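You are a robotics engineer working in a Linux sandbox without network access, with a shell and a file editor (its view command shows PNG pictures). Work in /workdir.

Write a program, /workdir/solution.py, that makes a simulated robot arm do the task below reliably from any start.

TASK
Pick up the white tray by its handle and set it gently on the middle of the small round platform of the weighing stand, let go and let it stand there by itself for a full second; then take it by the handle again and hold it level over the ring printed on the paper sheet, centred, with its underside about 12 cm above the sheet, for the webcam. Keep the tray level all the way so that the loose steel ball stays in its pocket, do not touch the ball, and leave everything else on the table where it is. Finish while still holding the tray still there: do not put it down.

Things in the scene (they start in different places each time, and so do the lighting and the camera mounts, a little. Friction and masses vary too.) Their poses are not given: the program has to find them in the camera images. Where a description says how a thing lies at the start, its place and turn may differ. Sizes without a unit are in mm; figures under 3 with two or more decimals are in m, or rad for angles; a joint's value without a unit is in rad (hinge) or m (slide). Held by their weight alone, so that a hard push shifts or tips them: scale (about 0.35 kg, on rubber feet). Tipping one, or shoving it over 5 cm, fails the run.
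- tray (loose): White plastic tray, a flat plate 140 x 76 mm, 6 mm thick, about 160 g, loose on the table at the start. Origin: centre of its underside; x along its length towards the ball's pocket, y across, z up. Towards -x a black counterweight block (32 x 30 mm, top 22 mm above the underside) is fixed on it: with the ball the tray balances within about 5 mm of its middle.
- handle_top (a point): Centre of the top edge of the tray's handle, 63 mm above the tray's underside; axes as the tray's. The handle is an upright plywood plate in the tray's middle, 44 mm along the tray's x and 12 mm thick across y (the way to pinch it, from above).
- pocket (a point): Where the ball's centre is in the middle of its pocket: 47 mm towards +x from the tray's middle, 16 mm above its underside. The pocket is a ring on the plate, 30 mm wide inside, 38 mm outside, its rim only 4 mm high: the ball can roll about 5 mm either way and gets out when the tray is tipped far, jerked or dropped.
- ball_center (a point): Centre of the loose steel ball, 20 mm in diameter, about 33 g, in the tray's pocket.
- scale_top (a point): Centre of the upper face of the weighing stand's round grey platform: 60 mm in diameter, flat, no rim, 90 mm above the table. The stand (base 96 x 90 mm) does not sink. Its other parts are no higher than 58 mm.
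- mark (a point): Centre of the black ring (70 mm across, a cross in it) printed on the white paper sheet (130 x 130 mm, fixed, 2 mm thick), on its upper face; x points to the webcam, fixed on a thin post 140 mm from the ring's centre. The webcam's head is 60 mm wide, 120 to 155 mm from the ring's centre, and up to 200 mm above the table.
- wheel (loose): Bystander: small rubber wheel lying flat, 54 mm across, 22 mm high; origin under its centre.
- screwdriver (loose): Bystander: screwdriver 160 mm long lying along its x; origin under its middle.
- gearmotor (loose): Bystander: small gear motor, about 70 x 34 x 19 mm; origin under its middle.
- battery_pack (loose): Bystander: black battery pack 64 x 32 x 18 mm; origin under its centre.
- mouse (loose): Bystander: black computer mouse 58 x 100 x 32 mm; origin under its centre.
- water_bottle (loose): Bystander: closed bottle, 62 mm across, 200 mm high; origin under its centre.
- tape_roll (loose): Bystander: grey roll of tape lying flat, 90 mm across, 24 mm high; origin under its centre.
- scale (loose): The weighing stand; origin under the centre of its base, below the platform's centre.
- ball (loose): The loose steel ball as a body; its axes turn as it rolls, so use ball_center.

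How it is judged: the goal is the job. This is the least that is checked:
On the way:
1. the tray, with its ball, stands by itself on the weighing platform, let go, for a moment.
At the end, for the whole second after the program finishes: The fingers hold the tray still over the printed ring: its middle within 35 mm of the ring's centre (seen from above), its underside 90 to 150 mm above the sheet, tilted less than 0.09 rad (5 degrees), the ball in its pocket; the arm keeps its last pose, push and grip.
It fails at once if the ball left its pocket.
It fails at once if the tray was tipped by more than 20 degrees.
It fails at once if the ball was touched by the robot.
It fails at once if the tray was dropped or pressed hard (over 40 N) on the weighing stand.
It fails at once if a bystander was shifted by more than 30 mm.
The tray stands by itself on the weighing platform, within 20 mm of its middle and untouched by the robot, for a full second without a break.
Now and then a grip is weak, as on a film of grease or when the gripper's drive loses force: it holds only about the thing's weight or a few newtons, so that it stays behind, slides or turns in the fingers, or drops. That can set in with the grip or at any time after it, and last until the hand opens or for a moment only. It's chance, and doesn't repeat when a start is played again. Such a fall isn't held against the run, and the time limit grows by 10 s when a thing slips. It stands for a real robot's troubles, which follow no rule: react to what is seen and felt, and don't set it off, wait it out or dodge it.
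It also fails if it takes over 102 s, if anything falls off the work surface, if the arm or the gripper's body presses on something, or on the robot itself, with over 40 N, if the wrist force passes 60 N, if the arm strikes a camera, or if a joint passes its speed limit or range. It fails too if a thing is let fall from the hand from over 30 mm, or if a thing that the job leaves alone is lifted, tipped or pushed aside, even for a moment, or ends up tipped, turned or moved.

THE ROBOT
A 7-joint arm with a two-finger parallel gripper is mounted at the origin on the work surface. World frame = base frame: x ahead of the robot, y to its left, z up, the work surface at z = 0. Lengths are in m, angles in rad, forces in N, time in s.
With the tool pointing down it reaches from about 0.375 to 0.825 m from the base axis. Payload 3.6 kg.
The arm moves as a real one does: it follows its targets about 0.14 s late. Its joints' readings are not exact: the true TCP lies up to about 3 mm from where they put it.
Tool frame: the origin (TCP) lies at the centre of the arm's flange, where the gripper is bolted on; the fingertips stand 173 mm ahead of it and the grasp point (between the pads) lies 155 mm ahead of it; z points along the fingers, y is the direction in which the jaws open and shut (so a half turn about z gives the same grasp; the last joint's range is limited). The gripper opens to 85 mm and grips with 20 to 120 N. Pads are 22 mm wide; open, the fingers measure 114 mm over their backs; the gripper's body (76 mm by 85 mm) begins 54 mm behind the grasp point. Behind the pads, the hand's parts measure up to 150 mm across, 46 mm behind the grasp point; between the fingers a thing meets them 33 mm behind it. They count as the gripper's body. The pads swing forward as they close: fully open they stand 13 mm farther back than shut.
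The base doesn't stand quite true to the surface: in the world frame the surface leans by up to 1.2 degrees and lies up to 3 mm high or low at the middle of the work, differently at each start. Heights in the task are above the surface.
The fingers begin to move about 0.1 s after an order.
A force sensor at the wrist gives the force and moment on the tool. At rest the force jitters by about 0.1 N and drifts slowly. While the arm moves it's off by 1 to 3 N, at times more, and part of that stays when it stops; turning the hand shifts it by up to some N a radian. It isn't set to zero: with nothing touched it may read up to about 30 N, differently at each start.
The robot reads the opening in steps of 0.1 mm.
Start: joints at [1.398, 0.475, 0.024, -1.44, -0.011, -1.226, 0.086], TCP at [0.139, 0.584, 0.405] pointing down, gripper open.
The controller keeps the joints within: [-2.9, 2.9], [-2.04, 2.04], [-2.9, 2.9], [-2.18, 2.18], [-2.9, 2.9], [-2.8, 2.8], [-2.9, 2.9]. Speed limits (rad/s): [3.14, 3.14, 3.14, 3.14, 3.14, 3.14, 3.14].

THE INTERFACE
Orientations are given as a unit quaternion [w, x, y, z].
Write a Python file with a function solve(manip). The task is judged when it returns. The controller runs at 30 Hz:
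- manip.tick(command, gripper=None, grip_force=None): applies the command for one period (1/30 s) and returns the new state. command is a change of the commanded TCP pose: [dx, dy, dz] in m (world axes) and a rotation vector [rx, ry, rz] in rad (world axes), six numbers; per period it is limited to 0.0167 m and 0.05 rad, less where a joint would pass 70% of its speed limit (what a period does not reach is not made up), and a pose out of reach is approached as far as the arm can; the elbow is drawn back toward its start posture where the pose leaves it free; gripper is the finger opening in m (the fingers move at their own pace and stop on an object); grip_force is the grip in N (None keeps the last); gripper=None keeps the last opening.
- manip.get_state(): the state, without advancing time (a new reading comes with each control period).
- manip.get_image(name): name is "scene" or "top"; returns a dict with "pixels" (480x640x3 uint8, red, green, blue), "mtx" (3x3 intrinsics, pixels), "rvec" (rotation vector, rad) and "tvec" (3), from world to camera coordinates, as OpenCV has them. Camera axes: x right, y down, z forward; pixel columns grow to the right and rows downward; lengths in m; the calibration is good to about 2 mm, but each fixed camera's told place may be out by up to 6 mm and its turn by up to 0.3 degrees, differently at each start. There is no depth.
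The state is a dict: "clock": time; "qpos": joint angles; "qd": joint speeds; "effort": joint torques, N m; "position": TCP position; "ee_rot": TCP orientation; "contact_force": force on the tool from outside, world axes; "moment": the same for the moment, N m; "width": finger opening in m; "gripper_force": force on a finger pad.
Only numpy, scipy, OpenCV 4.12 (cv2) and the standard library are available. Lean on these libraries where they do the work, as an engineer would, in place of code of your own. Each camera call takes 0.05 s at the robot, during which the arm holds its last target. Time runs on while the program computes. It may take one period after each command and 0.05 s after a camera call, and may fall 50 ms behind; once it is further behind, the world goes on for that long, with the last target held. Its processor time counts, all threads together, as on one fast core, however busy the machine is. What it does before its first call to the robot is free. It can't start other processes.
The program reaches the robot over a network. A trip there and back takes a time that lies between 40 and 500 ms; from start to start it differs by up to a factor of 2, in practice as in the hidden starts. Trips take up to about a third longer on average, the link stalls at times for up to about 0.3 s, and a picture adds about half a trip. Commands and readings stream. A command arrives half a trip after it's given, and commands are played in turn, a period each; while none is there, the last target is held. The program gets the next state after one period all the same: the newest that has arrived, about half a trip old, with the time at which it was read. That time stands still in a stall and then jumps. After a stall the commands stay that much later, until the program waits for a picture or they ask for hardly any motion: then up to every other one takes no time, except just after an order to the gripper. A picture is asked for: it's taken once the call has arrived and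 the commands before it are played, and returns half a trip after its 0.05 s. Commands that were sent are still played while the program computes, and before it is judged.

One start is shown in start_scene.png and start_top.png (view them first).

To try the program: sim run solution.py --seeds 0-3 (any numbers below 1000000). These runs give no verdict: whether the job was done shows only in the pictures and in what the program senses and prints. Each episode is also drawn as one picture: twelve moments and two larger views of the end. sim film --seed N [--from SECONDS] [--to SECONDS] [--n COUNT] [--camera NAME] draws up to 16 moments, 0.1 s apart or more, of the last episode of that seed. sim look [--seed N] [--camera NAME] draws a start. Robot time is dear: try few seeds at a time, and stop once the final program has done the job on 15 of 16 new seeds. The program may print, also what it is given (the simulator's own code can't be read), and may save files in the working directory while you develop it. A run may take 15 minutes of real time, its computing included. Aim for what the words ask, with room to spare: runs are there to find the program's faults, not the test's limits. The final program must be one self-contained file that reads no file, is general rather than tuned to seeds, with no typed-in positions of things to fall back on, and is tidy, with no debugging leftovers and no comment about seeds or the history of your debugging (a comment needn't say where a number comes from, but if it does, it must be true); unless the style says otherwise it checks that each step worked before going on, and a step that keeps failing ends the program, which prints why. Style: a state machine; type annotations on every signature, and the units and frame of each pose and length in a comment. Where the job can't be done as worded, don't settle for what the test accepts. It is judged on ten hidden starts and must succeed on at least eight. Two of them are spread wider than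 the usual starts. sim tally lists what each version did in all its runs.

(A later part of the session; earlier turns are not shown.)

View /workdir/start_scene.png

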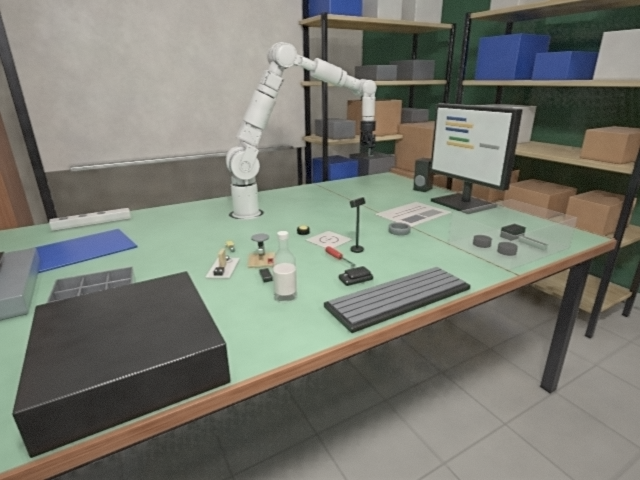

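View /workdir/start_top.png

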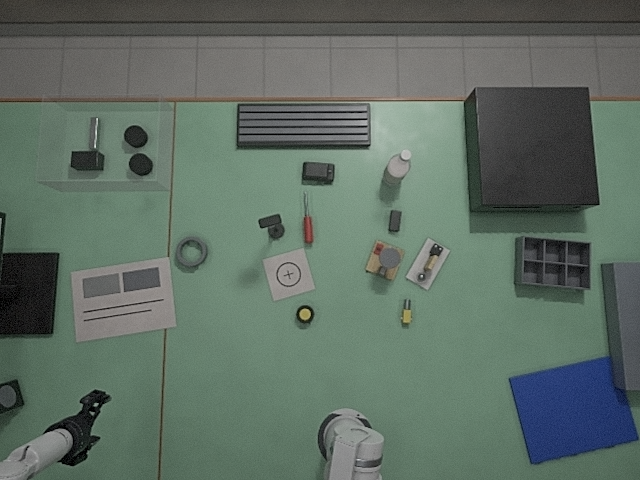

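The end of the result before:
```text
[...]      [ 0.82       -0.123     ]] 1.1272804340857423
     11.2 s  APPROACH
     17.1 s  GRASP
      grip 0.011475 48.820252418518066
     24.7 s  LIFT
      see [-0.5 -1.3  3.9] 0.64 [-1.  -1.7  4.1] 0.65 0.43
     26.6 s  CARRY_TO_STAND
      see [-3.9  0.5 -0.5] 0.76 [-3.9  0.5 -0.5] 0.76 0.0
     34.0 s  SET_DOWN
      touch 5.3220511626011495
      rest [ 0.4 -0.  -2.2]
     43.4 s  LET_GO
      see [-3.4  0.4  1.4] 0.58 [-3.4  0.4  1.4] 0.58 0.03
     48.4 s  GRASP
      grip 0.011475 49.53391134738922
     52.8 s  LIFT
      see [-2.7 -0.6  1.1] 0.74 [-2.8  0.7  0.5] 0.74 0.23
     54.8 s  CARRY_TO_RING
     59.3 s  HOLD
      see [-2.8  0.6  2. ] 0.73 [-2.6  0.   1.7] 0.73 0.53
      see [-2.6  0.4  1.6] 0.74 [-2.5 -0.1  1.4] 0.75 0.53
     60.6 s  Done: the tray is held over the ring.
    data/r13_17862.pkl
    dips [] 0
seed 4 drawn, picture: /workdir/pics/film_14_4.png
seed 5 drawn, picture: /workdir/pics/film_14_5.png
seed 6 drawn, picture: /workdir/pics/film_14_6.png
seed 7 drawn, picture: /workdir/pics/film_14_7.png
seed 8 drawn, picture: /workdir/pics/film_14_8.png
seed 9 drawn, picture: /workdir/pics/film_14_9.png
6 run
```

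```bash
cd /workdir; python3 plot.py data/r11_* 14 54; cp plot.png o.png; python3 plot.py data/r13_* 11 46
```

View /workdir/o.png

View /workdir/plot.png

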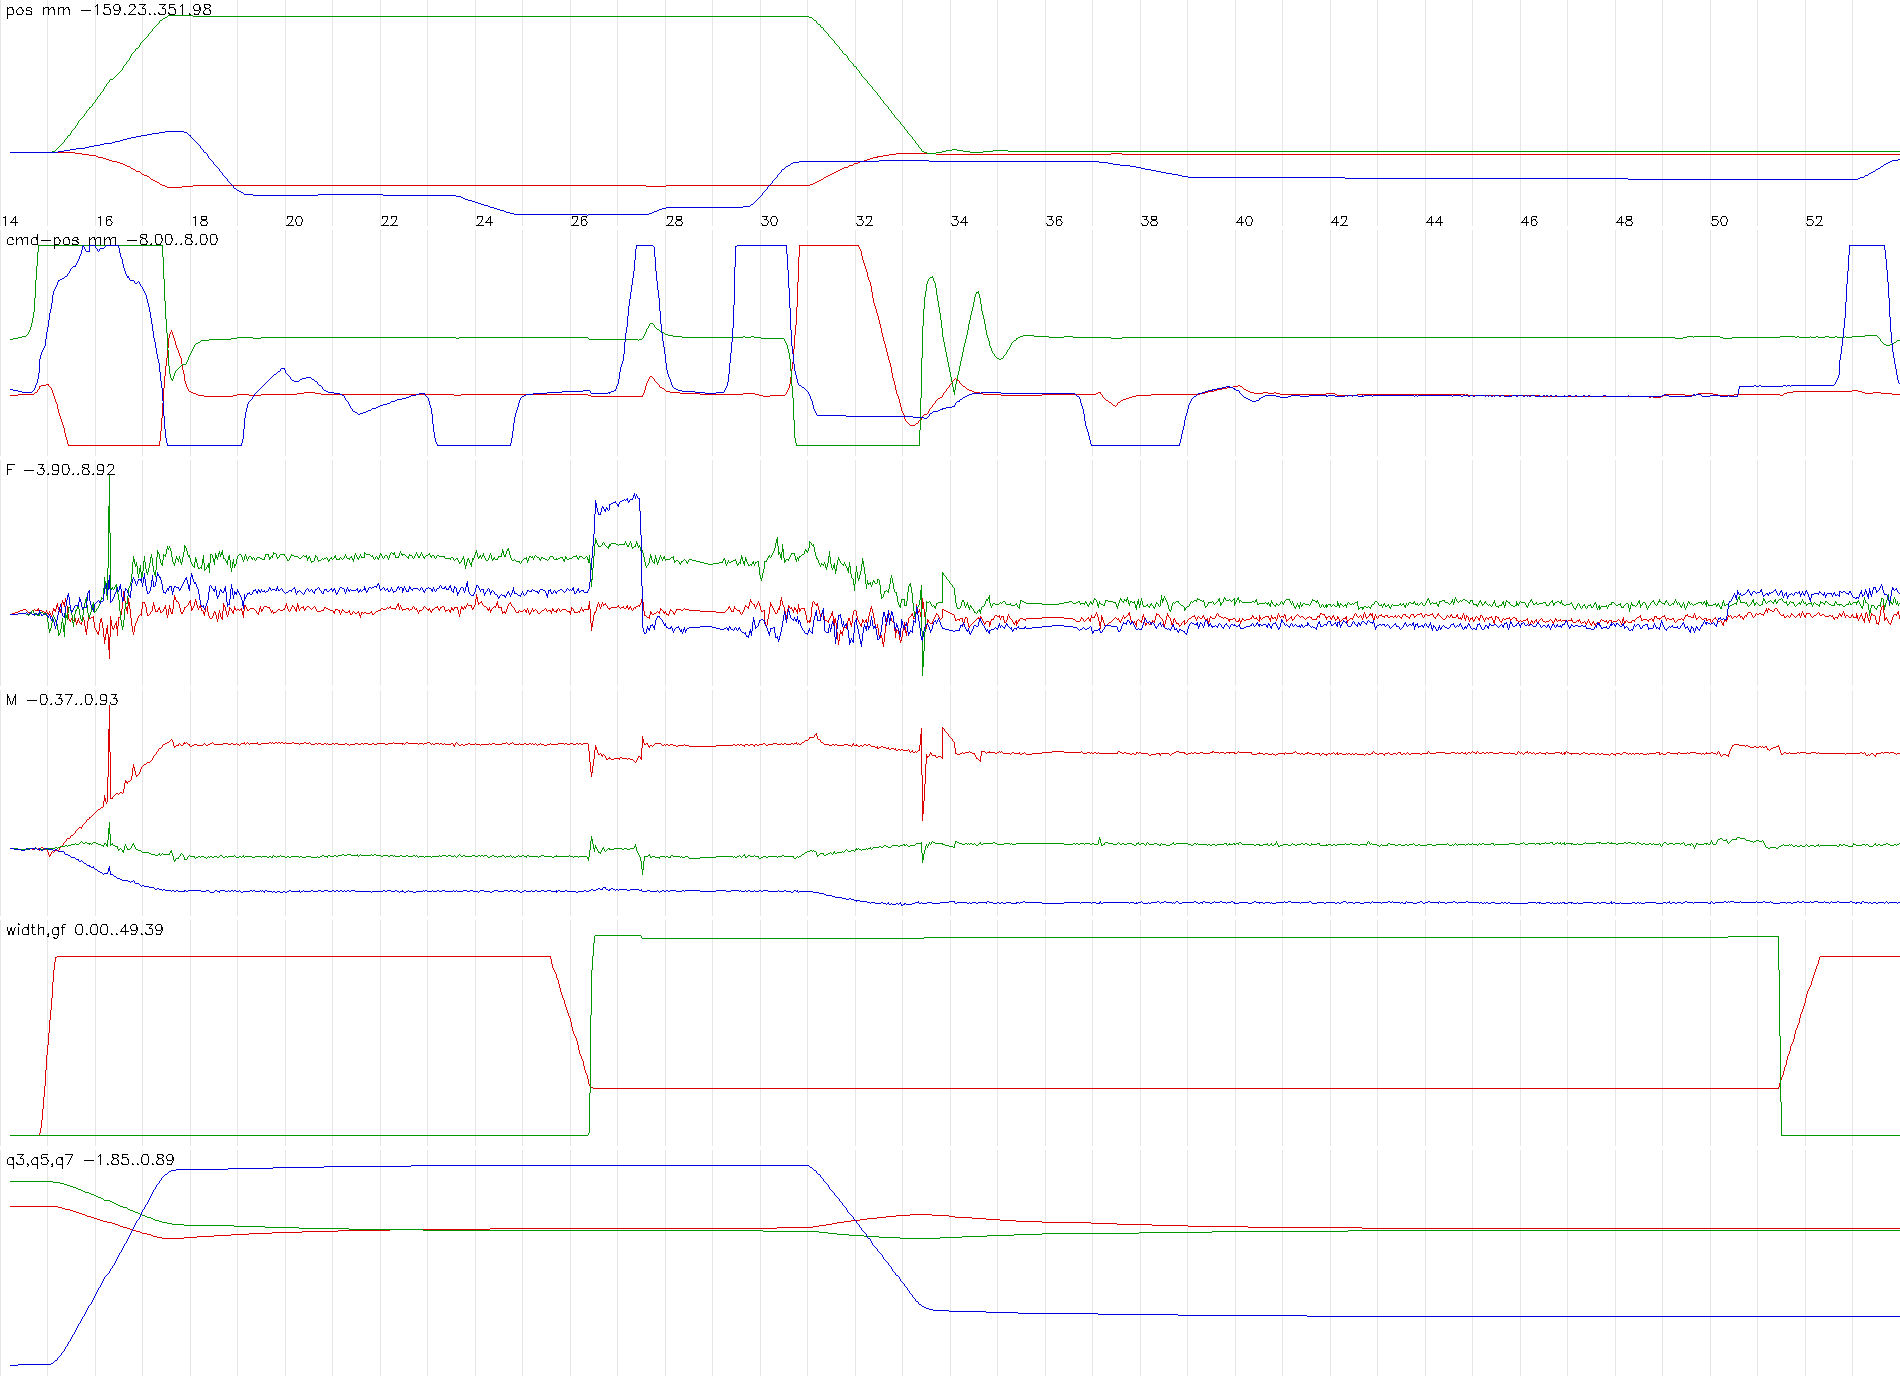

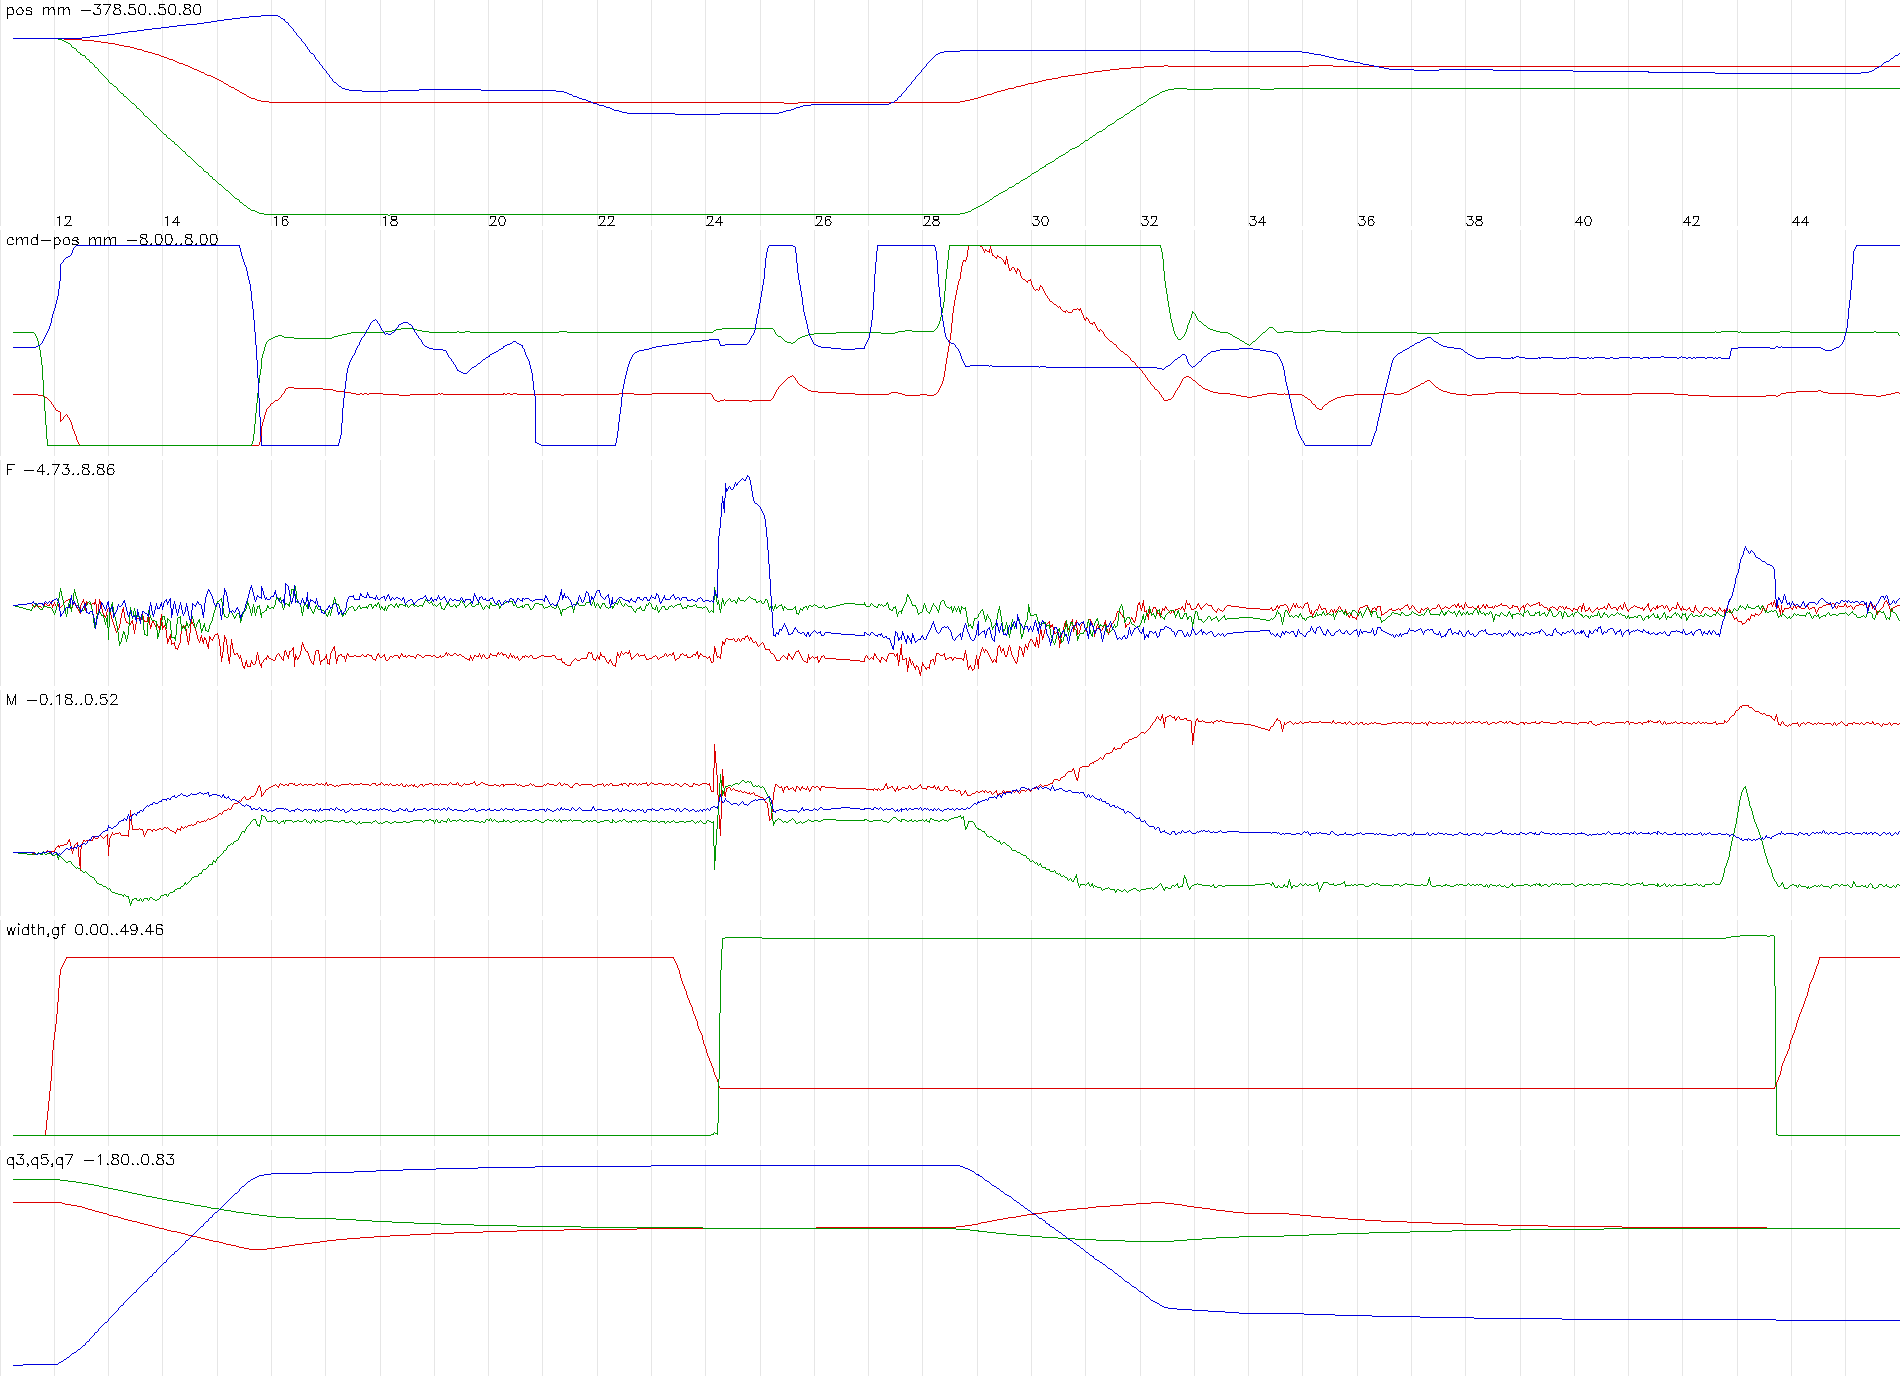

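```bash
cd /workdir; python3 - <<'E'
s=open('dev.py').read()
def rep(a,b):
    global s
    assert a in s,a
    s=s.replace(a,b)
def cut(a,b,new):
    global s
    i=s.index(a);j=s.index(b,i);s=s[:i]+new+s[j:]
cut("    def feel_down","    def set_fingers",'''    def feel_down(self, z: float, speed: float) -> bool:
        """Lower the TCP towards height z (m, world) at speed (m/s); True once the load rests."""
        unloaded = self.upward_force(6)
        clocks = deque([-np.inf], maxlen=3)
        while self.target.position[2] > z:
            clocks.append(self.clock)
            stalled = clocks[0] == clocks[-1]  # no new readings: do not go on blind
            self.tick(self.target.moved(-speed * self.PERIOD * (not stalled) * UP))
            if self.upward_force() - unloaded > TOUCH_FORCE:
                self.tick(self.target.moved(speed * self.LAG / 2 * UP))
                self.settle()
                print('  touch', self.upward_force(6) - unloaded)  #DBG
                if self.upward_force(6) - unloaded > TOUCH_FORCE * 0.7:
                    return True
        return False

''')
rep('''        self.opening = float(self.state["width"])  # m, commanded
        self.holding = False
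''','''        self.holding = False
        self.faltered = False  # the grip's force has dipped since this was last cleared
''')
rep('''    def upward_force(''','''    @property
    def grip_is_weak(self) -> bool:
        return bool(self.state["gripper_force"] < GRIP_FORCE * 0.6)

    def upward_force(''')
rep('''        if self.holding and self.width <''','''        self.faltered |= self.holding and self.grip_is_weak
        if self.holding and self.width <''')
rep('''turn_rate: float = 0.9, force_limit: float = np.inf) -> bool:''','''turn_rate: float = 0.9, force_limit: float | None = None) -> bool:''')
rep('''The hand turns the way round that the last joint allows. Returns False
        if it stopped early because the upward force grew by force_limit (N).''','''The hand turns the way round that the last joint allows. With force_limit (N)
        it stops, and returns False, if the upward force grows by that or the grip falters.''')
rep('''            if self.upward_force() - resting > force_limit:
                self.tick(self.pose)
                return False
''','''            if force_limit is None:
                continue
            if self.upward_force() - resting > force_limit:
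                self.tick(self.pose)
                return False
            if self.faltered and not self.grip_is_weak:
                return False
''')
rep("miss < 0.0012 and skew < 0.005","miss < 0.0022 and skew < 0.006")
cut("    def has_slipped","    # Moving",'''    def has_slipped(self) -> bool:
        """Whether the tray has moved in the fingers; notes its new place there.

        It takes two looks to say so, or a dip in the grip's force if the view is poor.
        """
        felt, self.arm.faltered = self.arm.faltered, False
        for _ in range(2):
            self.seen = self.see_held_tray()
            if self.seen is None:
                return felt
            if not differ(self.seen, self.held, SLIP_DISTANCE, SLIP_ANGLE):
                return False
        print("         the tray has moved in the fingers")
        self.held = self.seen
        return True

    def overlap(self) -> float:
        """How much (m) of the handle's height is between the fingers."""
        return float(TIP_REACH - self.held.apply(HANDLE[1][2] * UP)[2])

''')
rep("self.grip_is_weak()","self.arm.grip_is_weak")
rep('''        if self.arm.grip_is_weak:
            self.arm.set_fingers(OPENING, FINGER_SPEED)
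            return State.GRASP
        self.arm.holding = True
''','''        self.weighed |= self.left_standing
        if self.arm.grip_is_weak:
            print("         the grip has no force")
            self.arm.set_fingers(OPENING, FINGER_SPEED)
            return State.GRASP
        self.arm.holding = True
''')
rep('''        self.weighed = False
''','''        self.left_standing = False  # the tray has been left on the platform long enough
        self.weighed = False  # and the fingers have found it still there
''')
rep("            self.weighed = True\n","            self.left_standing = True\n")
rep('''        self.arm.holding = False
        self.arm.raise_to''','''        self.arm.holding = self.arm.faltered = self.left_standing = False
        self.arm.raise_to''')
rep('''        self.arm.holding = False
        self.arm.set_fingers(OPENING''','''        self.arm.holding = self.arm.faltered = False
        self.arm.set_fingers(OPENING''')
cut("        # Only a tray that has just","        resting = self.arm.pose @",'''        gap = max(self.arm.target.position[2] - z, 0.0)
        if self.seen is not None:  # else its height is in doubt: feel all the way
            gap = min(gap, COARSE_GAP)
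        self.arm.glide(goal.moved(gap * UP), REACH_SPEED, turn_rate=0.3, force_limit=TOUCH_FORCE)
        self.arm.settle()
        if not (self.arm.feel_down(z + FINE_GAP, COARSE_SPEED)
                or self.arm.feel_down(z - 2 * FINE_GAP, FINE_SPEED)):
            # A weak grip lets the handle slide up between the fingers without being felt.
            if not self.has_slipped() or self.seen is None:
                self.support = self.support - 2 * FINE_GAP * UP
                raise StepFailed("the tray does not come to rest on its support")
''')
cut("FEEL_GAP =","TOUCH_FORCE",'''COARSE_GAP = 0.012  # m above a support, where the lowering by feel starts
COARSE_SPEED = 0.005  # m/s
FINE_GAP = 0.004  # m above a support, where it slows down
FINE_SPEED = 0.002  # m/s
''')
rep("LOWER_SPEED = 0.025  # m/s, towards a support\n","")
rep("REACH_SPEED = 0.04  # m/s, around the handle","REACH_SPEED = 0.035  # m/s, near the handle or a support")
cut("        if other_score > score + 0.04:","        # The fingers fix",'''        enough = 0.4
        if other_score > score + 0.04:  # a surprise needs better evidence
            values, score, enough = other, other_score, 0.55
        plate = np.int32(view.project(pose_for(values).apply(np.linspace(*PLATE, 30))).round())
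        print(round(view.hidden[plate[:, 1], plate[:, 0]].mean(), 2))  #DBG
        if score < enough or view.hidden[plate[:, 1], plate[:, 0]].mean() > 0.7:
            return None
''')
cut("        moved = self.has_slipped()\n","    def find_again",'''        moved = self.has_slipped()
        before = self.seen
        self.arm.wait(STEADY_TIME)
        sliding = self.has_slipped() or (before is not None and self.seen is not None and
                                         differ(before, self.seen, SLIP_DISTANCE / 2, SLIP_ANGLE))
        doubtful = moved and (self.seen is None or self.overlap() < LEAST_OVERLAP)
        if sliding or doubtful or self.arm.grip_is_weak:
            print("         the grip is not sound")
            if self.arm.clock < LATEST_REGRIP:
                return State.CARRY_TO_STAND
            print("         no time is left to renew it")
        return State.CARRY_TO_RING if moved else State.DONE

''')
rep("HOLD_HEIGHT =","LATEST_REGRIP = 80.0  # s on the clock, for going back to the stand\nHOLD_HEIGHT =")
open('dev.py','w').write(s)
E
cat > inject.py <<'E'

class _Inj(_Rec):
    mode=None; n=0; z0=0
    def tick(s,c,gripper=None,grip_force=None):
        fake=False
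        if s.mode and gripper is not None and gripper>.0125: s.mode=None
        if s.mode=='behind':
            z=s.log[-1][0]['position'][2]; fake=z<s.z0+.045
            gripper=.014 if fake else 0.
        elif s.mode=='blip':
            s.n-=1; gripper=.0135 if s.n>=0 else 0.; fake=True
            if s.n<-20: s.mode=None
        elif s.mode=='drop':
            s.n-=1; gripper=.02 if s.n>=0 else 0.; fake=s.n>0
        r=dict(super().tick(c,gripper,grip_force))
        if fake: r['gripper_force']=49.; r['width']=.0115
        return r
def solve(manip):
    r=_Inj(manip); j=Job(r); cnt=Counter()
    def hook(name):
        f=getattr(j,name)
        def g():
            cnt[name]+=1; p=PLAN.get((name,cnt[name]))
            if p:
                print('INJECT',p); r.mode,r.n=p[:2]; r.z0=j.arm.pose.position[2]
                if len(p)>2:
                    keep=j.see_held_tray; j.see_held_tray=lambda:None
                    try: return f()
                    finally: j.see_held_tray=keep
            return f()
        setattr(j,name,g)
    for n in('lift','carry_to_ring','hold','carry_to_stand'): hook(n)
    try: j.run()
    finally:
        name='data/i%d_%d.pkl'%(len(_os.listdir('data')),_os.getpid()); print(name)
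        _pk.dump((r.log,r.pics),open(name,'wb'))
E
(cat dev.py harness.py inject.py; echo "PLAN={('lift',1):('behind',0),('lift',3):('behind',0,'blind'),('carry_to_ring',2):('blip',2)}") > injA.py
(cat dev.py harness.py inject.py; echo "PLAN={('carry_to_stand',1):('blip',2),('hold',1):('drop',15)}") > injB.py
F='^    \(mark\|platform\|  tip\|  rise\|  miss\)'
sim run injA.py --seeds 10 | grep -v "$F"; sim run injB.py --seeds 11 | grep -v "$F"
```

```text
seed 10: ran (101.66 s, 7.4 s of it while the program computed)
  peaks (forces smoothed over 0.04 s; joint_speed as a share of its limit): {'wrist_N': 15.26, 'joint_speed': 0.23}
  printed:
      0.0 s  SURVEY
    tray [0.75, 0.02, 0.02]
    tall 1 1.0 1.0 0.18
    ball 0.45
      1.6 s  CALIBRATE
     14.3 s  MEASURE
       [-0.00203084  0.002341    0.007287  ] [ 0.39517371 -0.3262925  -0.00444867] 0.9929688727432118 [ 0.52659149 -0.0353374   0.08796941] [0.63438819 0.26183768 0.00238674] [[ 0.77390729  0.24333474]
     [ 0.757      -0.216     ]] 1.0348275060056746
     14.3 s  APPROACH
     17.8 s  GRASP
      grip 0.011475 48.72888922691345
     22.5 s  LIFT
    INJECT ('behind', 0)
      see [12.9 -5.1 -1.2] 0.56 [18.9  0.1  0.5] 0.77 0.0
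      see [12.9 -5.1 -1.1] 0.56 [18.9  0.1  0.6] 0.77 0.0
             the tray has moved in the fingers
     25.4 s  SET_DOWN
      see [-6.7 -0.1  0.1] 0.68 [-6.7 -0.1  0.1] 0.68 0.0
      see [-7.4 -0.   0.1] 0.68 [-7.4 -0.   0.1] 0.68 0.0
             the tray has moved in the fingers
      rest [-0.  -0.1  0.3]
     32.0 s  LET_GO
      see [-0.2  0.   0.2] 0.73 [-0.1  0.   0.2] 0.73 0.0
     37.2 s  GRASP
      grip 0.011475 49.421199560165405
     41.8 s  LIFT
      see [-1.6  0.4 -0.2] 0.63 [-1.5  0.5 -0.2] 0.63 0.0
     44.1 s  CARRY_TO_STAND
      see [-3.   0.5 -0.4] 0.74 [-3.   0.5 -0.4] 0.74 0.0
     49.9 s  SET_DOWN
      touch 9.537052610295595
      rest [ 0.1 -0.2 -1.4]
     58.0 s  LET_GO
      see [-2.6  0.6 -0. ] 0.66 [-2.6  0.6 -0. ] 0.66 0.0
     63.5 s  GRASP
      grip 0.011475 48.99796485900879
     68.2 s  LIFT
    INJECT ('behind', 0, 'blind')
     69.9 s  CARRY_TO_RING
             the handle slid out of the fingers
     71.3 s  FIND_AGAIN
    tray [0.44, 0.02, 0.02]
    tray [0.62, 0.03, -0.02]
    ball 0.51
     76.8 s  APPROACH
     82.2 s  GRASP
      grip 0.011475 49.090545773506165
     88.1 s  LIFT
      see [-1.3  0.6  0.8] 0.73 [-1.4  0.7  0.6] 0.73 0.0
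     90.1 s  CARRY_TO_RING
    INJECT ('blip', 2)
     94.6 s  HOLD
      see [18.4  0.6  0.4] 0.78 [18.3  0.6  0.4] 0.78 0.1
      see [18.5  0.6  0.7] 0.79 [18.4  0.7  0.7] 0.79 0.1
             the tray has moved in the fingers
      see [-0.   0.1 -0.4] 0.79 [-0.   0.1 -0.4] 0.79 0.1
             the grip is not sound
             no time is left to renew it
     96.6 s  CARRY_TO_RING
     98.5 s  HOLD
      see [-0.   0.3 -0.6] 0.71 [-0.   0.3 -0.6] 0.71 0.13
      see [ 0.1  0.4 -0.7] 0.72 [ 0.1  0.4 -0.7] 0.72 0.13
     99.9 s  Done: the tray is held over the ring.
    data/i14_23010.pkl
seed 10 drawn, picture: /workdir/pics/film_15_10.png
1 run
seed 11: ran (99.05 s, 9.49 s of it while the program computed)
  peaks (forces smoothed over 0.04 s; joint_speed as a share of its limit): {'wrist_N': 7.19, 'joint_speed': 0.41}
  printed:
      0.0 s  SURVEY
    tray [0.74, 0.01, 0.01]
    tall 1 1.0 0.94 0.28
    ball 0.56
      1.6 s  CALIBRATE
     11.8 s  MEASURE
       [-0.00352845 -0.00222302 -0.00744236] [ 0.5664045   0.27838457 -0.00608126] 0.4290179373468951 [ 0.45669595 -0.39592733  0.08916999] [ 0.48698762 -0.02274889 -0.0016741 ] [[ 0.62049734 -0.0192328 ]
     [ 0.739      -0.153     ]] 1.3270074011752149
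     11.8 s  APPROACH
     15.9 s  GRASP
      grip 0.011475 48.8397341966629
     22.0 s  LIFT
      see [-0.8  0.7  0.9] 0.69 [-0.8  0.7  0.9] 0.69 0.0
     24.1 s  CARRY_TO_STAND
    INJECT ('blip', 2)
      see [21.3  1.2  1.4] 0.76 [20.7  0.7  1.4] 0.76 0.0
      see [20.8  0.7  1.7] 0.76 [20.5  0.6  1.7] 0.76 0.0
             the tray has moved in the fingers
     32.7 s  SET_DOWN
      touch 7.345455370794915
      rest [ 0.3 -0.5 -1.1]
     39.7 s  LET_GO
      see [0.3 0.9 0.1] 0.78 [0.3 0.9 0.1] 0.78 0.0
     45.3 s  GRASP
      grip 0.01161 30.704294443130493
     50.0 s  LIFT
      see [ 0.1  1.1 -0.1] 0.68 [ 0.1  1.1 -0.1] 0.68 0.0
     52.2 s  SET_DOWN
      touch 4.09903680938594
      rest [ 0.2 -0.6 -0.7]
     58.8 s  LET_GO
      see [2.  4.2 0.5] 0.67 [2.1 4.2 0.5] 0.67 0.0
     63.4 s  GRASP
      grip 0.011475 48.70283246040344
     67.9 s  LIFT
      see [-0.4  0.9 -0.3] 0.69 [-0.4  1.  -0.4] 0.69 0.0
     70.1 s  CARRY_TO_RING
     75.8 s  HOLD
    INJECT ('drop', 15)
      see [-1.   0.3  0.1] 0.73 [-1.   0.4  0.1] 0.73 0.3
      see [-5.9 -2.5  3.2] 0.52 [17.6 -0.8 -0.9] 0.69 0.27
      see [-5.5 -2.1  3.7] 0.51 [15.7 -3.7 -4.9] 0.67 0.27
             the tray has moved in the fingers
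             the grip is not sound
     77.8 s  CARRY_TO_STAND
             the handle slid out of the fingers
     79.0 s  FIND_AGAIN
    tray [0.18, 0.01, 0.02]
    tray [0.18, 0.01, 0.01]
    ball 0.97
             the ball is not in its pocket
     86.9 s  FIND_AGAIN
    tray [0.19, 0.01, 0.03]
    tray [0.19, 0.01, 0.01]
    ball 0.97
             the ball is not in its pocket
     91.8 s  FIND_AGAIN
    tray [0.19, 0.01, 0.02]
    tray [0.19, 0.01, 0.01]
    ball 0.97
             the ball is not in its pocket
    Giving up: FIND_AGAIN keeps failing, as the ball is not in its pocket.
    data/i15_24656.pkl
seed 11 drawn, picture: /workdir/pics/film_16_11.png
1 run
```

```bash
cd /workdir; python3 plot.py data/i15_* 38 70; sim film --seed 11 --from 76 --to 82 --n 8 --camera scene; cat > t10.py <<'E'
from t1 import *
import sys
log,pics=pickle.load(open(glob.glob('data/i15_*')[0],'rb'));out=[]
for n,im,k in pics[11:]:
    s=log[k][0];H=Pose(s['position'],Rotation.from_quat(s['ee_rot'],scalar_first=True))
    out.append(overlay(mk(im),[],H.apply(UP*.19) if n=='scene' else np.array([.487,-.02,0]),90,5))
out=out[:12]
while len(out)%4: out.append(out[0]*0)
cv2.imwrite('o.png',np.vstack([np.hstack(out[i:i+4]) for i in range(0,len(out),4)])[...,::-1])
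E
python3 t10.py
```

View /workdir/plot.png

View /workdir/o.png

```text
picture: /workdir/pics/part_0_11.png
```

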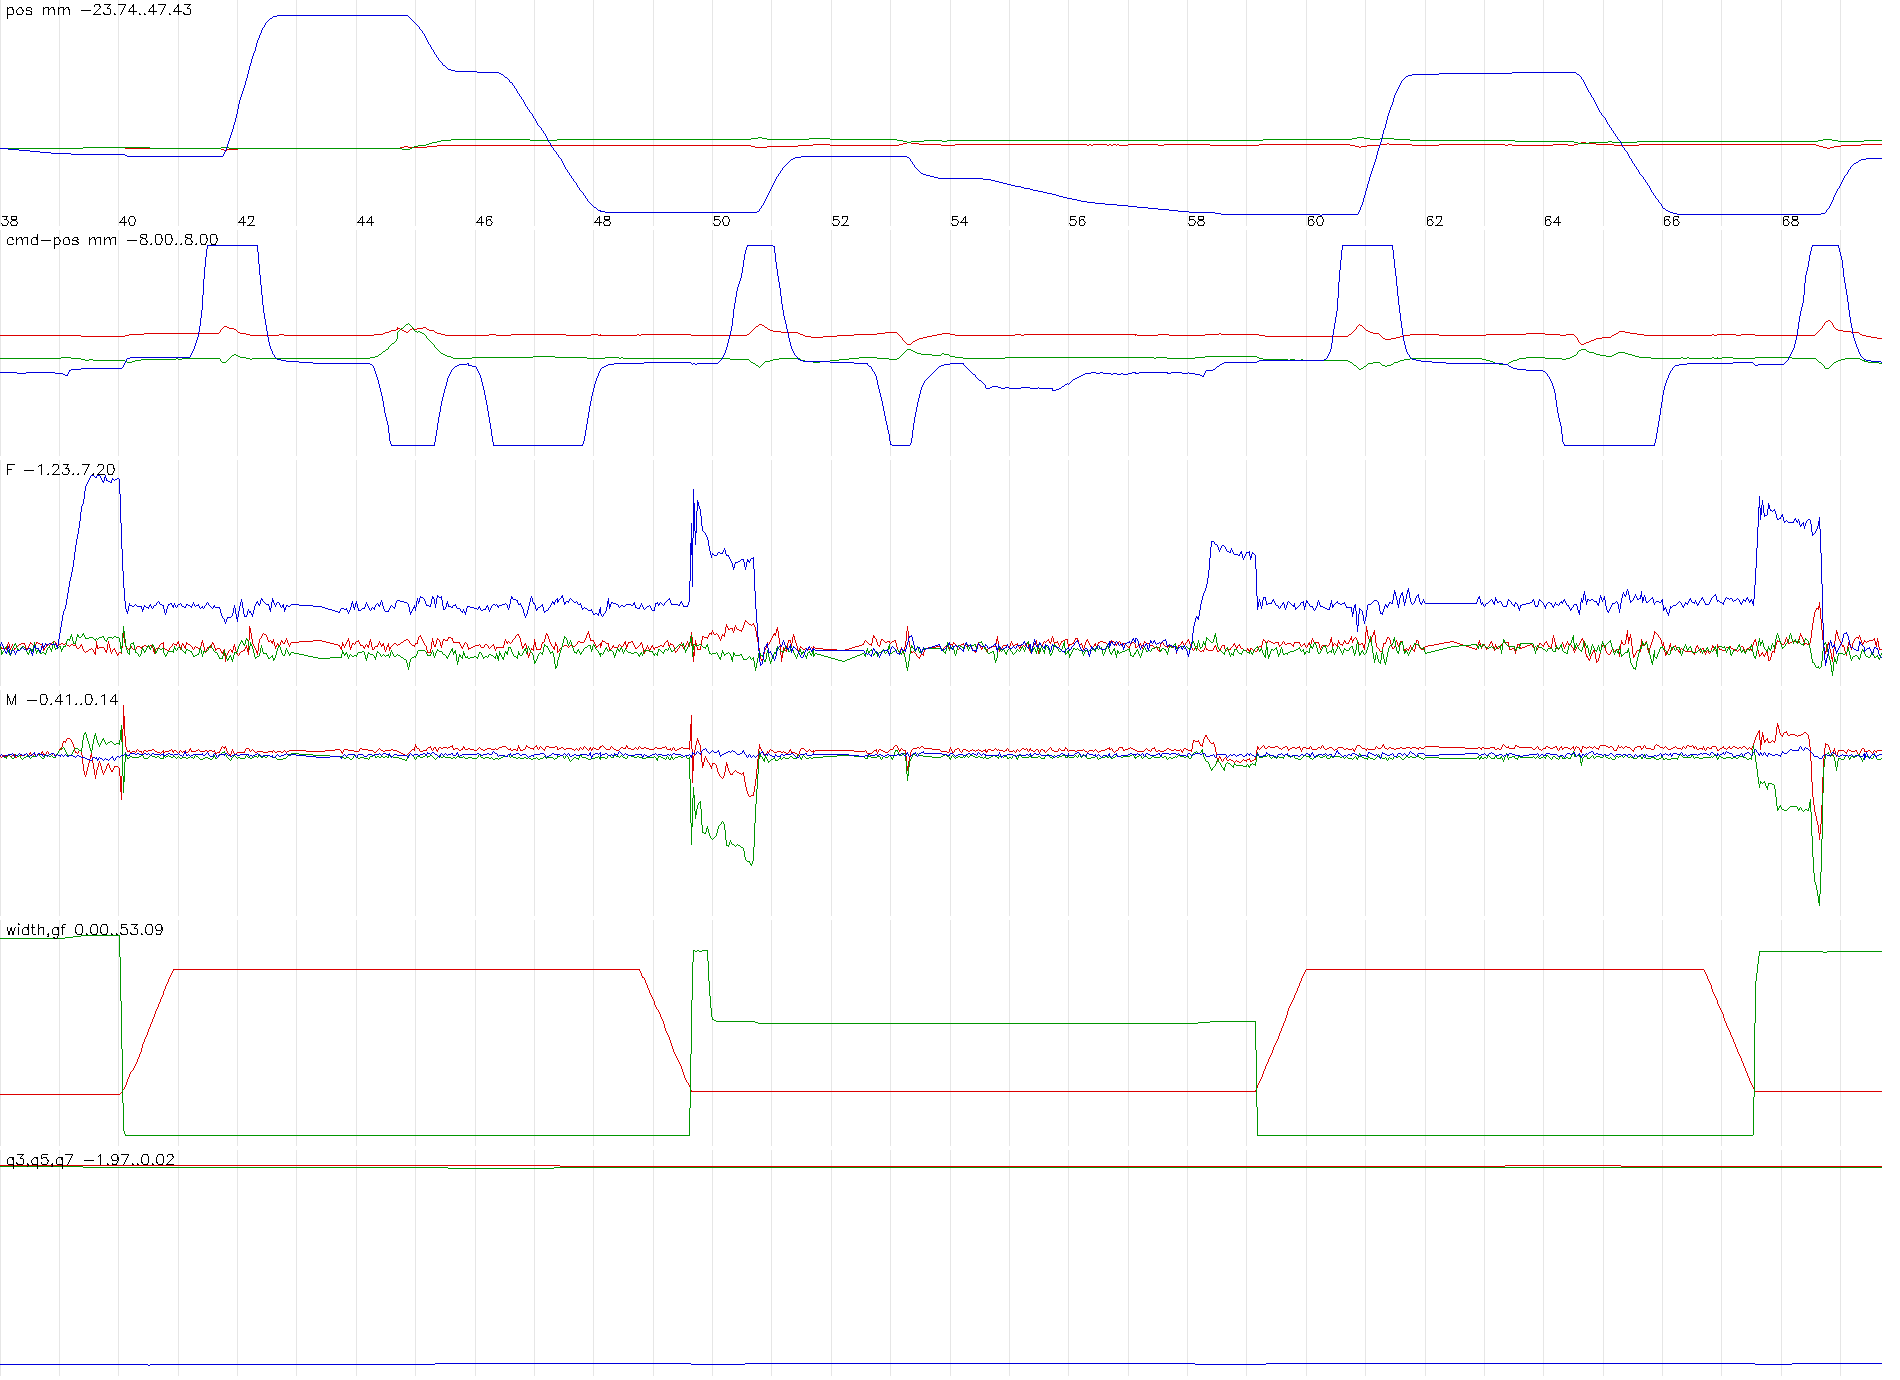

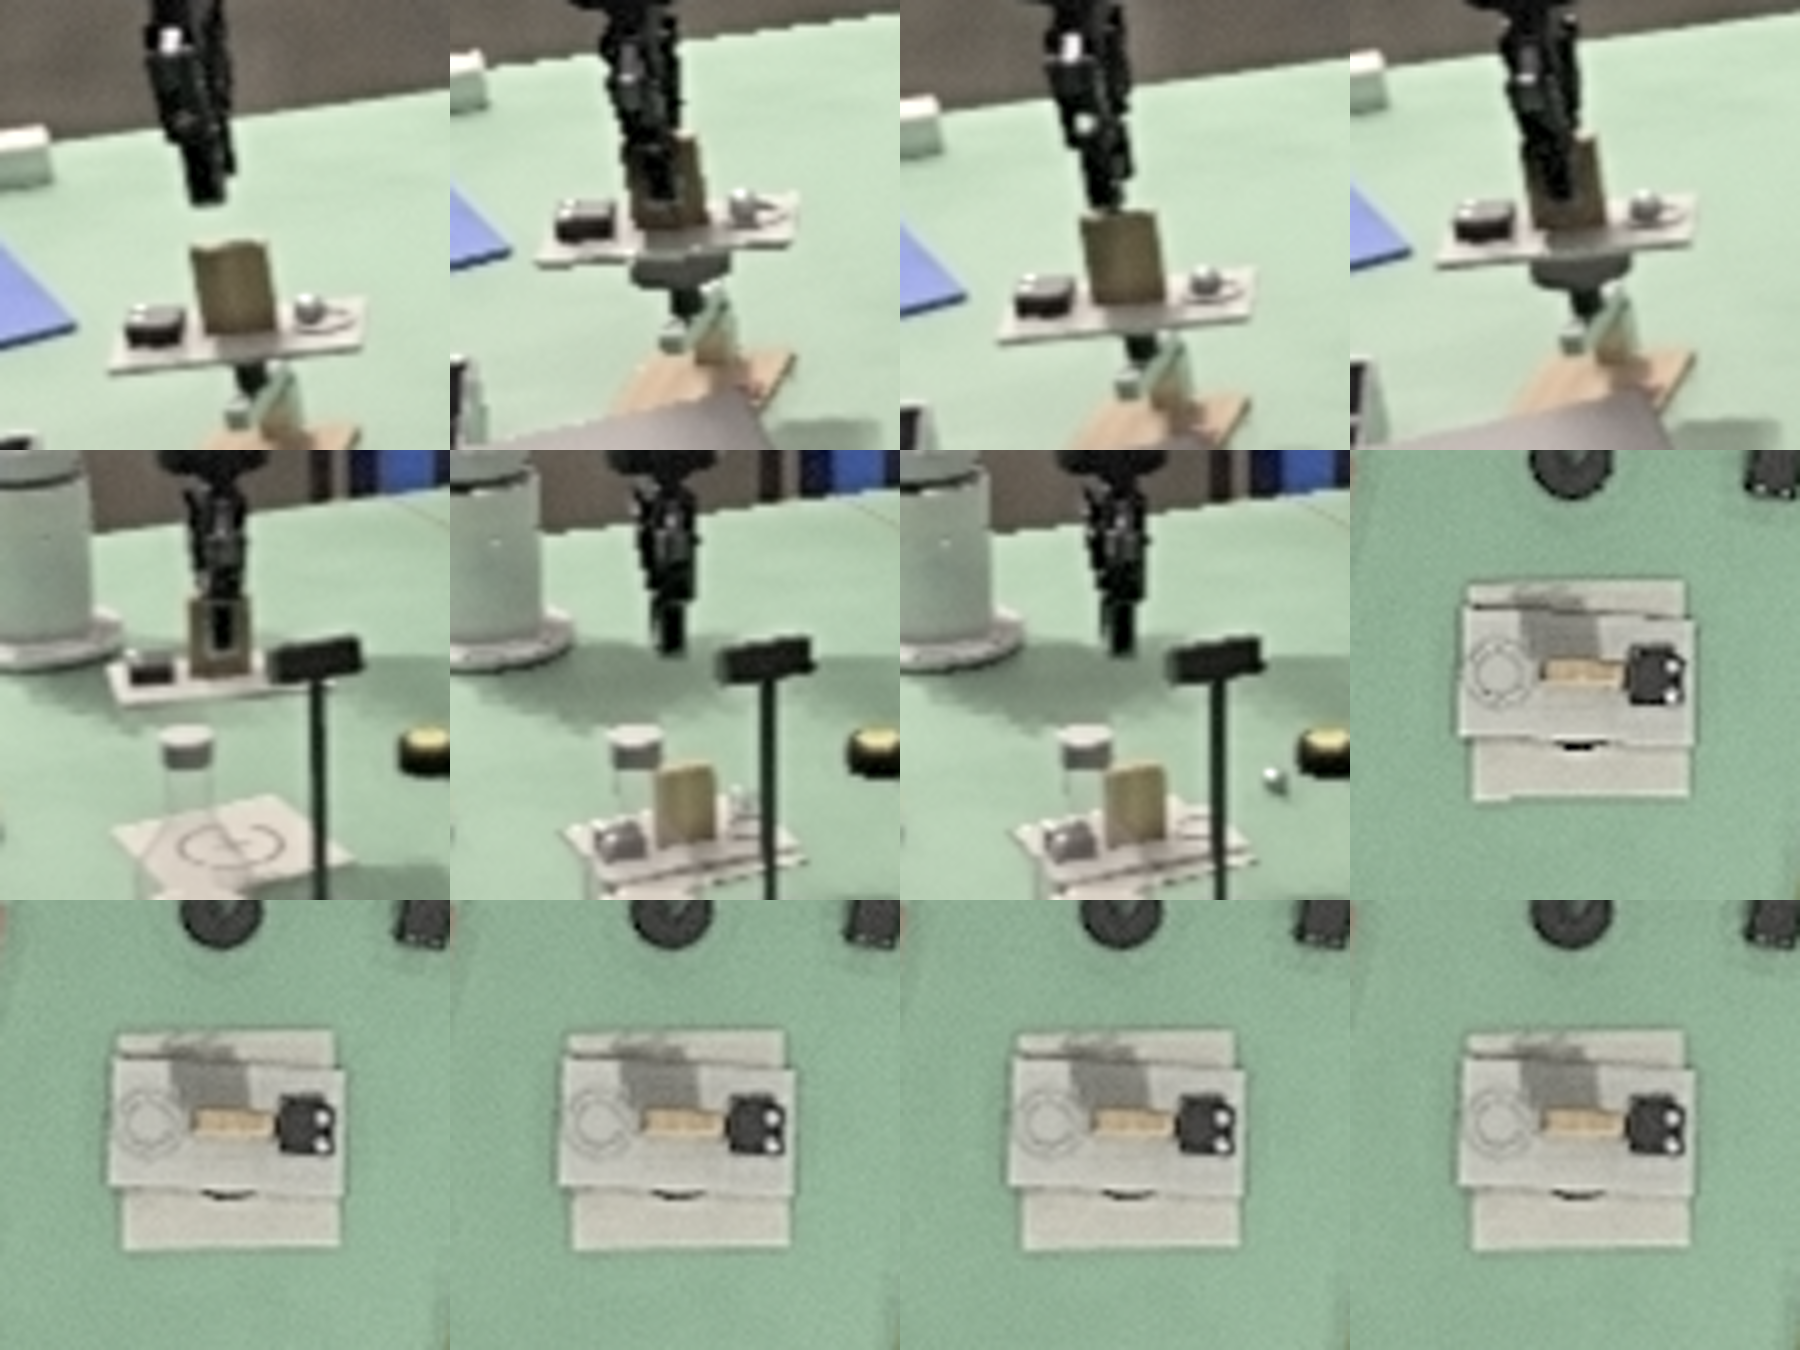

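```bash
cd /workdir; cat > mkbench.py <<'E'
import dev,glob,pickle
from replay import *
dev.print=lambda *a,**k:None
B=[]
for f in sorted(glob.glob('data/[ri]*')):
    if 'r3_' in f or 'r4_' in f: continue
    j,m=setup(f);held=j.grasp_pose().inverse()@j.tray
    for i in range(8,len(m.pics)):
        n,im,k=m.pics[i];st=m.log[k][0]
        if n!='scene': continue
        j.arm.state=st;H=j.arm.pose;m.i=i;v=j.look('scene')
        if ('i14' in f and not 35<st['clock']<91) or ('i15' in f and (24<st['clock']<35 or st['clock']>76.5)) or ('r11' in f and 62<st['clock']<66) or ('r7' in f and 60.5<st['clock']<66): continue
        if st['width']<.02: e=H@held
        elif np.linalg.norm((H.position-j.platform)[:2])<.02: e=flat_pose(np.r_[H.position[:2],j.platform[2]],(H@held).yaw)
        else: continue
        B.append((f[5:8],round(st['clock']),v,j.empty,e,H,st['width']))
pickle.dump(B,open('bench.pkl','wb'));print(len(B))
E
OMP_NUM_THREADS=1 python3 mkbench.py
cat > bench.py <<'E'
import pickle,sys
from t1 import *
B=pickle.load(open('bench.pkl','rb'))
def run(opt):
  R=[];ov=[]
  for f,t,view,empty,exp,hand,w in B:
    changed=np.uint8(np.abs(view.rgb-empty.rgb).max(axis=2)>35);changed=cv2.morphologyEx(changed,cv2.MORPH_OPEN,np.ones((3,3),np.uint8))>0
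    hid=np.uint8(empty.hidden&~changed)
    def hide(p):
        cv2.fillConvexPoly(hid,cv2.convexHull(np.int32(view.project(p).round())),1)
    if 'h' in opt:
        hide(hand.apply(box((-.010,-w/2-.014,.125),(.010,w/2+.014,.175))));hide(hand.apply(box((-.02,-w/2-.03,.08),(.02,w/2+.03,.130))))
    view=replace(view,hidden=hid>0)
    pinch=Pose(GRIP_HEIGHT*UP,Rotation.identity());sw=view.rotation[0]*(1,1,0)
    pf=lambda v:(exp@Pose(pinch.position,Rotation.from_rotvec([0,v[1],0]))@pinch.inverse()).moved(v[2]*sw-v[0]*UP)
    def draw(v):
        P=pf(v)
        if 'o' in opt: return tray_model(P,view,None if 'h' in opt else hand,w)
        plate,block,handle=(P.apply(box(*p)) for p in(PLATE,BLOCK,HANDLE))
        c=P.apply(BALL+(np.r_[v[3],0,0] if 'b' in opt else 0))
        ball=[c+circle(np.zeros(3),.01)@view.rotation]
        if 'B' in opt: ball+=[c+(circle(np.zeros(3),.007)*(1,.7,1)+(0,-.004,0))@view.rotation]
        if 'r' in opt: ball=[P.apply(np.vstack([circle(BALL*(1,1,0)+z*UP,.019) for z in(.006,.01)]))]+ball
        parts=[[block,block[1::2]],[handle]+([] if 't' in opt else [handle[1::2]]),ball]
        parts.sort(key=lambda p:-np.linalg.norm((p[0].mean(0)-view.origin)[:2]))
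        return [plate]+([] if 'p' in opt else [plate[1::2]])+sum(parts,[])
    n=4 if 'b' in opt else 3
    fs=[fit_model(view,draw,[np.r_[s,0][:n]],(.002,.03,.002,.002)[:n],empty,lambda v:np.vstack(tray_model(pf(v),view))) for s in((0,0,0),(.002,.05,0),(-.002,-.05,0))]
    x,s=max(fs,key=lambda a:a[1]);R.append((x[0]*1000,x[1]*57.3,x[2]*1000,s));ov.append(overlay(view,draw(x),exp.position+.025*UP,64,7))
  R=np.array(R);names=np.array([b[0] for b in B]);dev_=np.concatenate([R[names==n,1]-np.median(R[names==n,1]) for n in dict.fromkeys(names)])
  print(opt,'pitch mean %.2f sd %.2f max %.1f | within-run sd %.2f max %.1f | drop sd %.2f max %.1f | score min %.2f p10 %.2f'%(R[:,1].mean(),R[:,1].std(),abs(R[:,1]).max(),dev_.std(),abs(dev_).max(),R[:,0].std(),abs(R[:,0]).max(),R[:,3].min(),np.percentile(R[:,3],10)))
  k=np.argsort(-abs(R[:,1]))[:8];cv2.imwrite('b_%s.png'%opt,np.vstack([np.hstack([ov[i] for i in k[j:j+4]]) for j in(0,4)])[...,::-1])
for o in sys.argv[1:]: run(o)
E
export OMP_NUM_THREADS=1; for o in "o oh hp" "hb hbB hpb" "hbr hbrB hbt" "hbrBt hpbrB hbBt"; do python3 bench.py $o & done; wait
```

View /workdir/b_o.png

```text
75
o pitch mean 0.69 sd 0.94 max 4.1 | within-run sd 0.72 max 3.0 | drop sd 1.47 max 4.0 | score min 0.50 p10 0.64
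oh pitch mean 0.70 sd 0.96 max 4.2 | within-run sd 0.80 max 3.4 | drop sd 1.49 max 4.0 | score min 0.55 p10 0.66
hp pitch mean 0.77 sd 1.19 max 4.3 | within-run sd 0.94 max 3.3 | drop sd 1.63 max 4.0 | score min 0.51 p10 0.59
hb pitch mean 0.68 sd 0.93 max 4.0 | within-run sd 0.78 max 3.2 | drop sd 1.50 max 4.0 | score min 0.56 p10 0.67
hbB pitch mean 0.54 sd 0.90 max 3.1 | within-run sd 0.70 max 3.2 | drop sd 1.49 max 4.2 | score min 0.57 p10 0.67
hpb pitch mean 0.76 sd 1.19 max 4.2 | within-run sd 1.01 max 3.0 | drop sd 1.61 max 4.0 | score min 0.52 p10 0.60
hbr pitch mean 0.47 sd 0.80 max 2.7 | within-run sd 0.66 max 2.8 | drop sd 1.37 max 4.0 | score min 0.63 p10 0.67
hbrB pitch mean 0.42 sd 0.83 max 3.1 | within-run sd 0.66 max 2.7 | drop sd 1.38 max 4.2 | score min 0.63 p10 0.67
hbt pitch mean 0.77 sd 0.96 max 3.8 | within-run sd 0.80 max 2.9 | drop sd 1.56 max 4.0 | score min 0.56 p10 0.66
hbrBt pitch mean 0.56 sd 0.91 max 4.0 | within-run sd 0.71 max 3.0 | drop sd 1.53 max 4.2 | score min 0.62 p10 0.66
hpbrB pitch mean 0.80 sd 1.47 max 4.3 | within-run sd 1.22 max 3.9 | drop sd 1.71 max 4.0 | score min 0.55 p10 0.62
hbBt pitch mean 0.67 sd 0.95 max 3.7 | within-run sd 0.77 max 3.0 | drop sd 1.57 max 4.2 | score min 0.56 p10 0.66
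```

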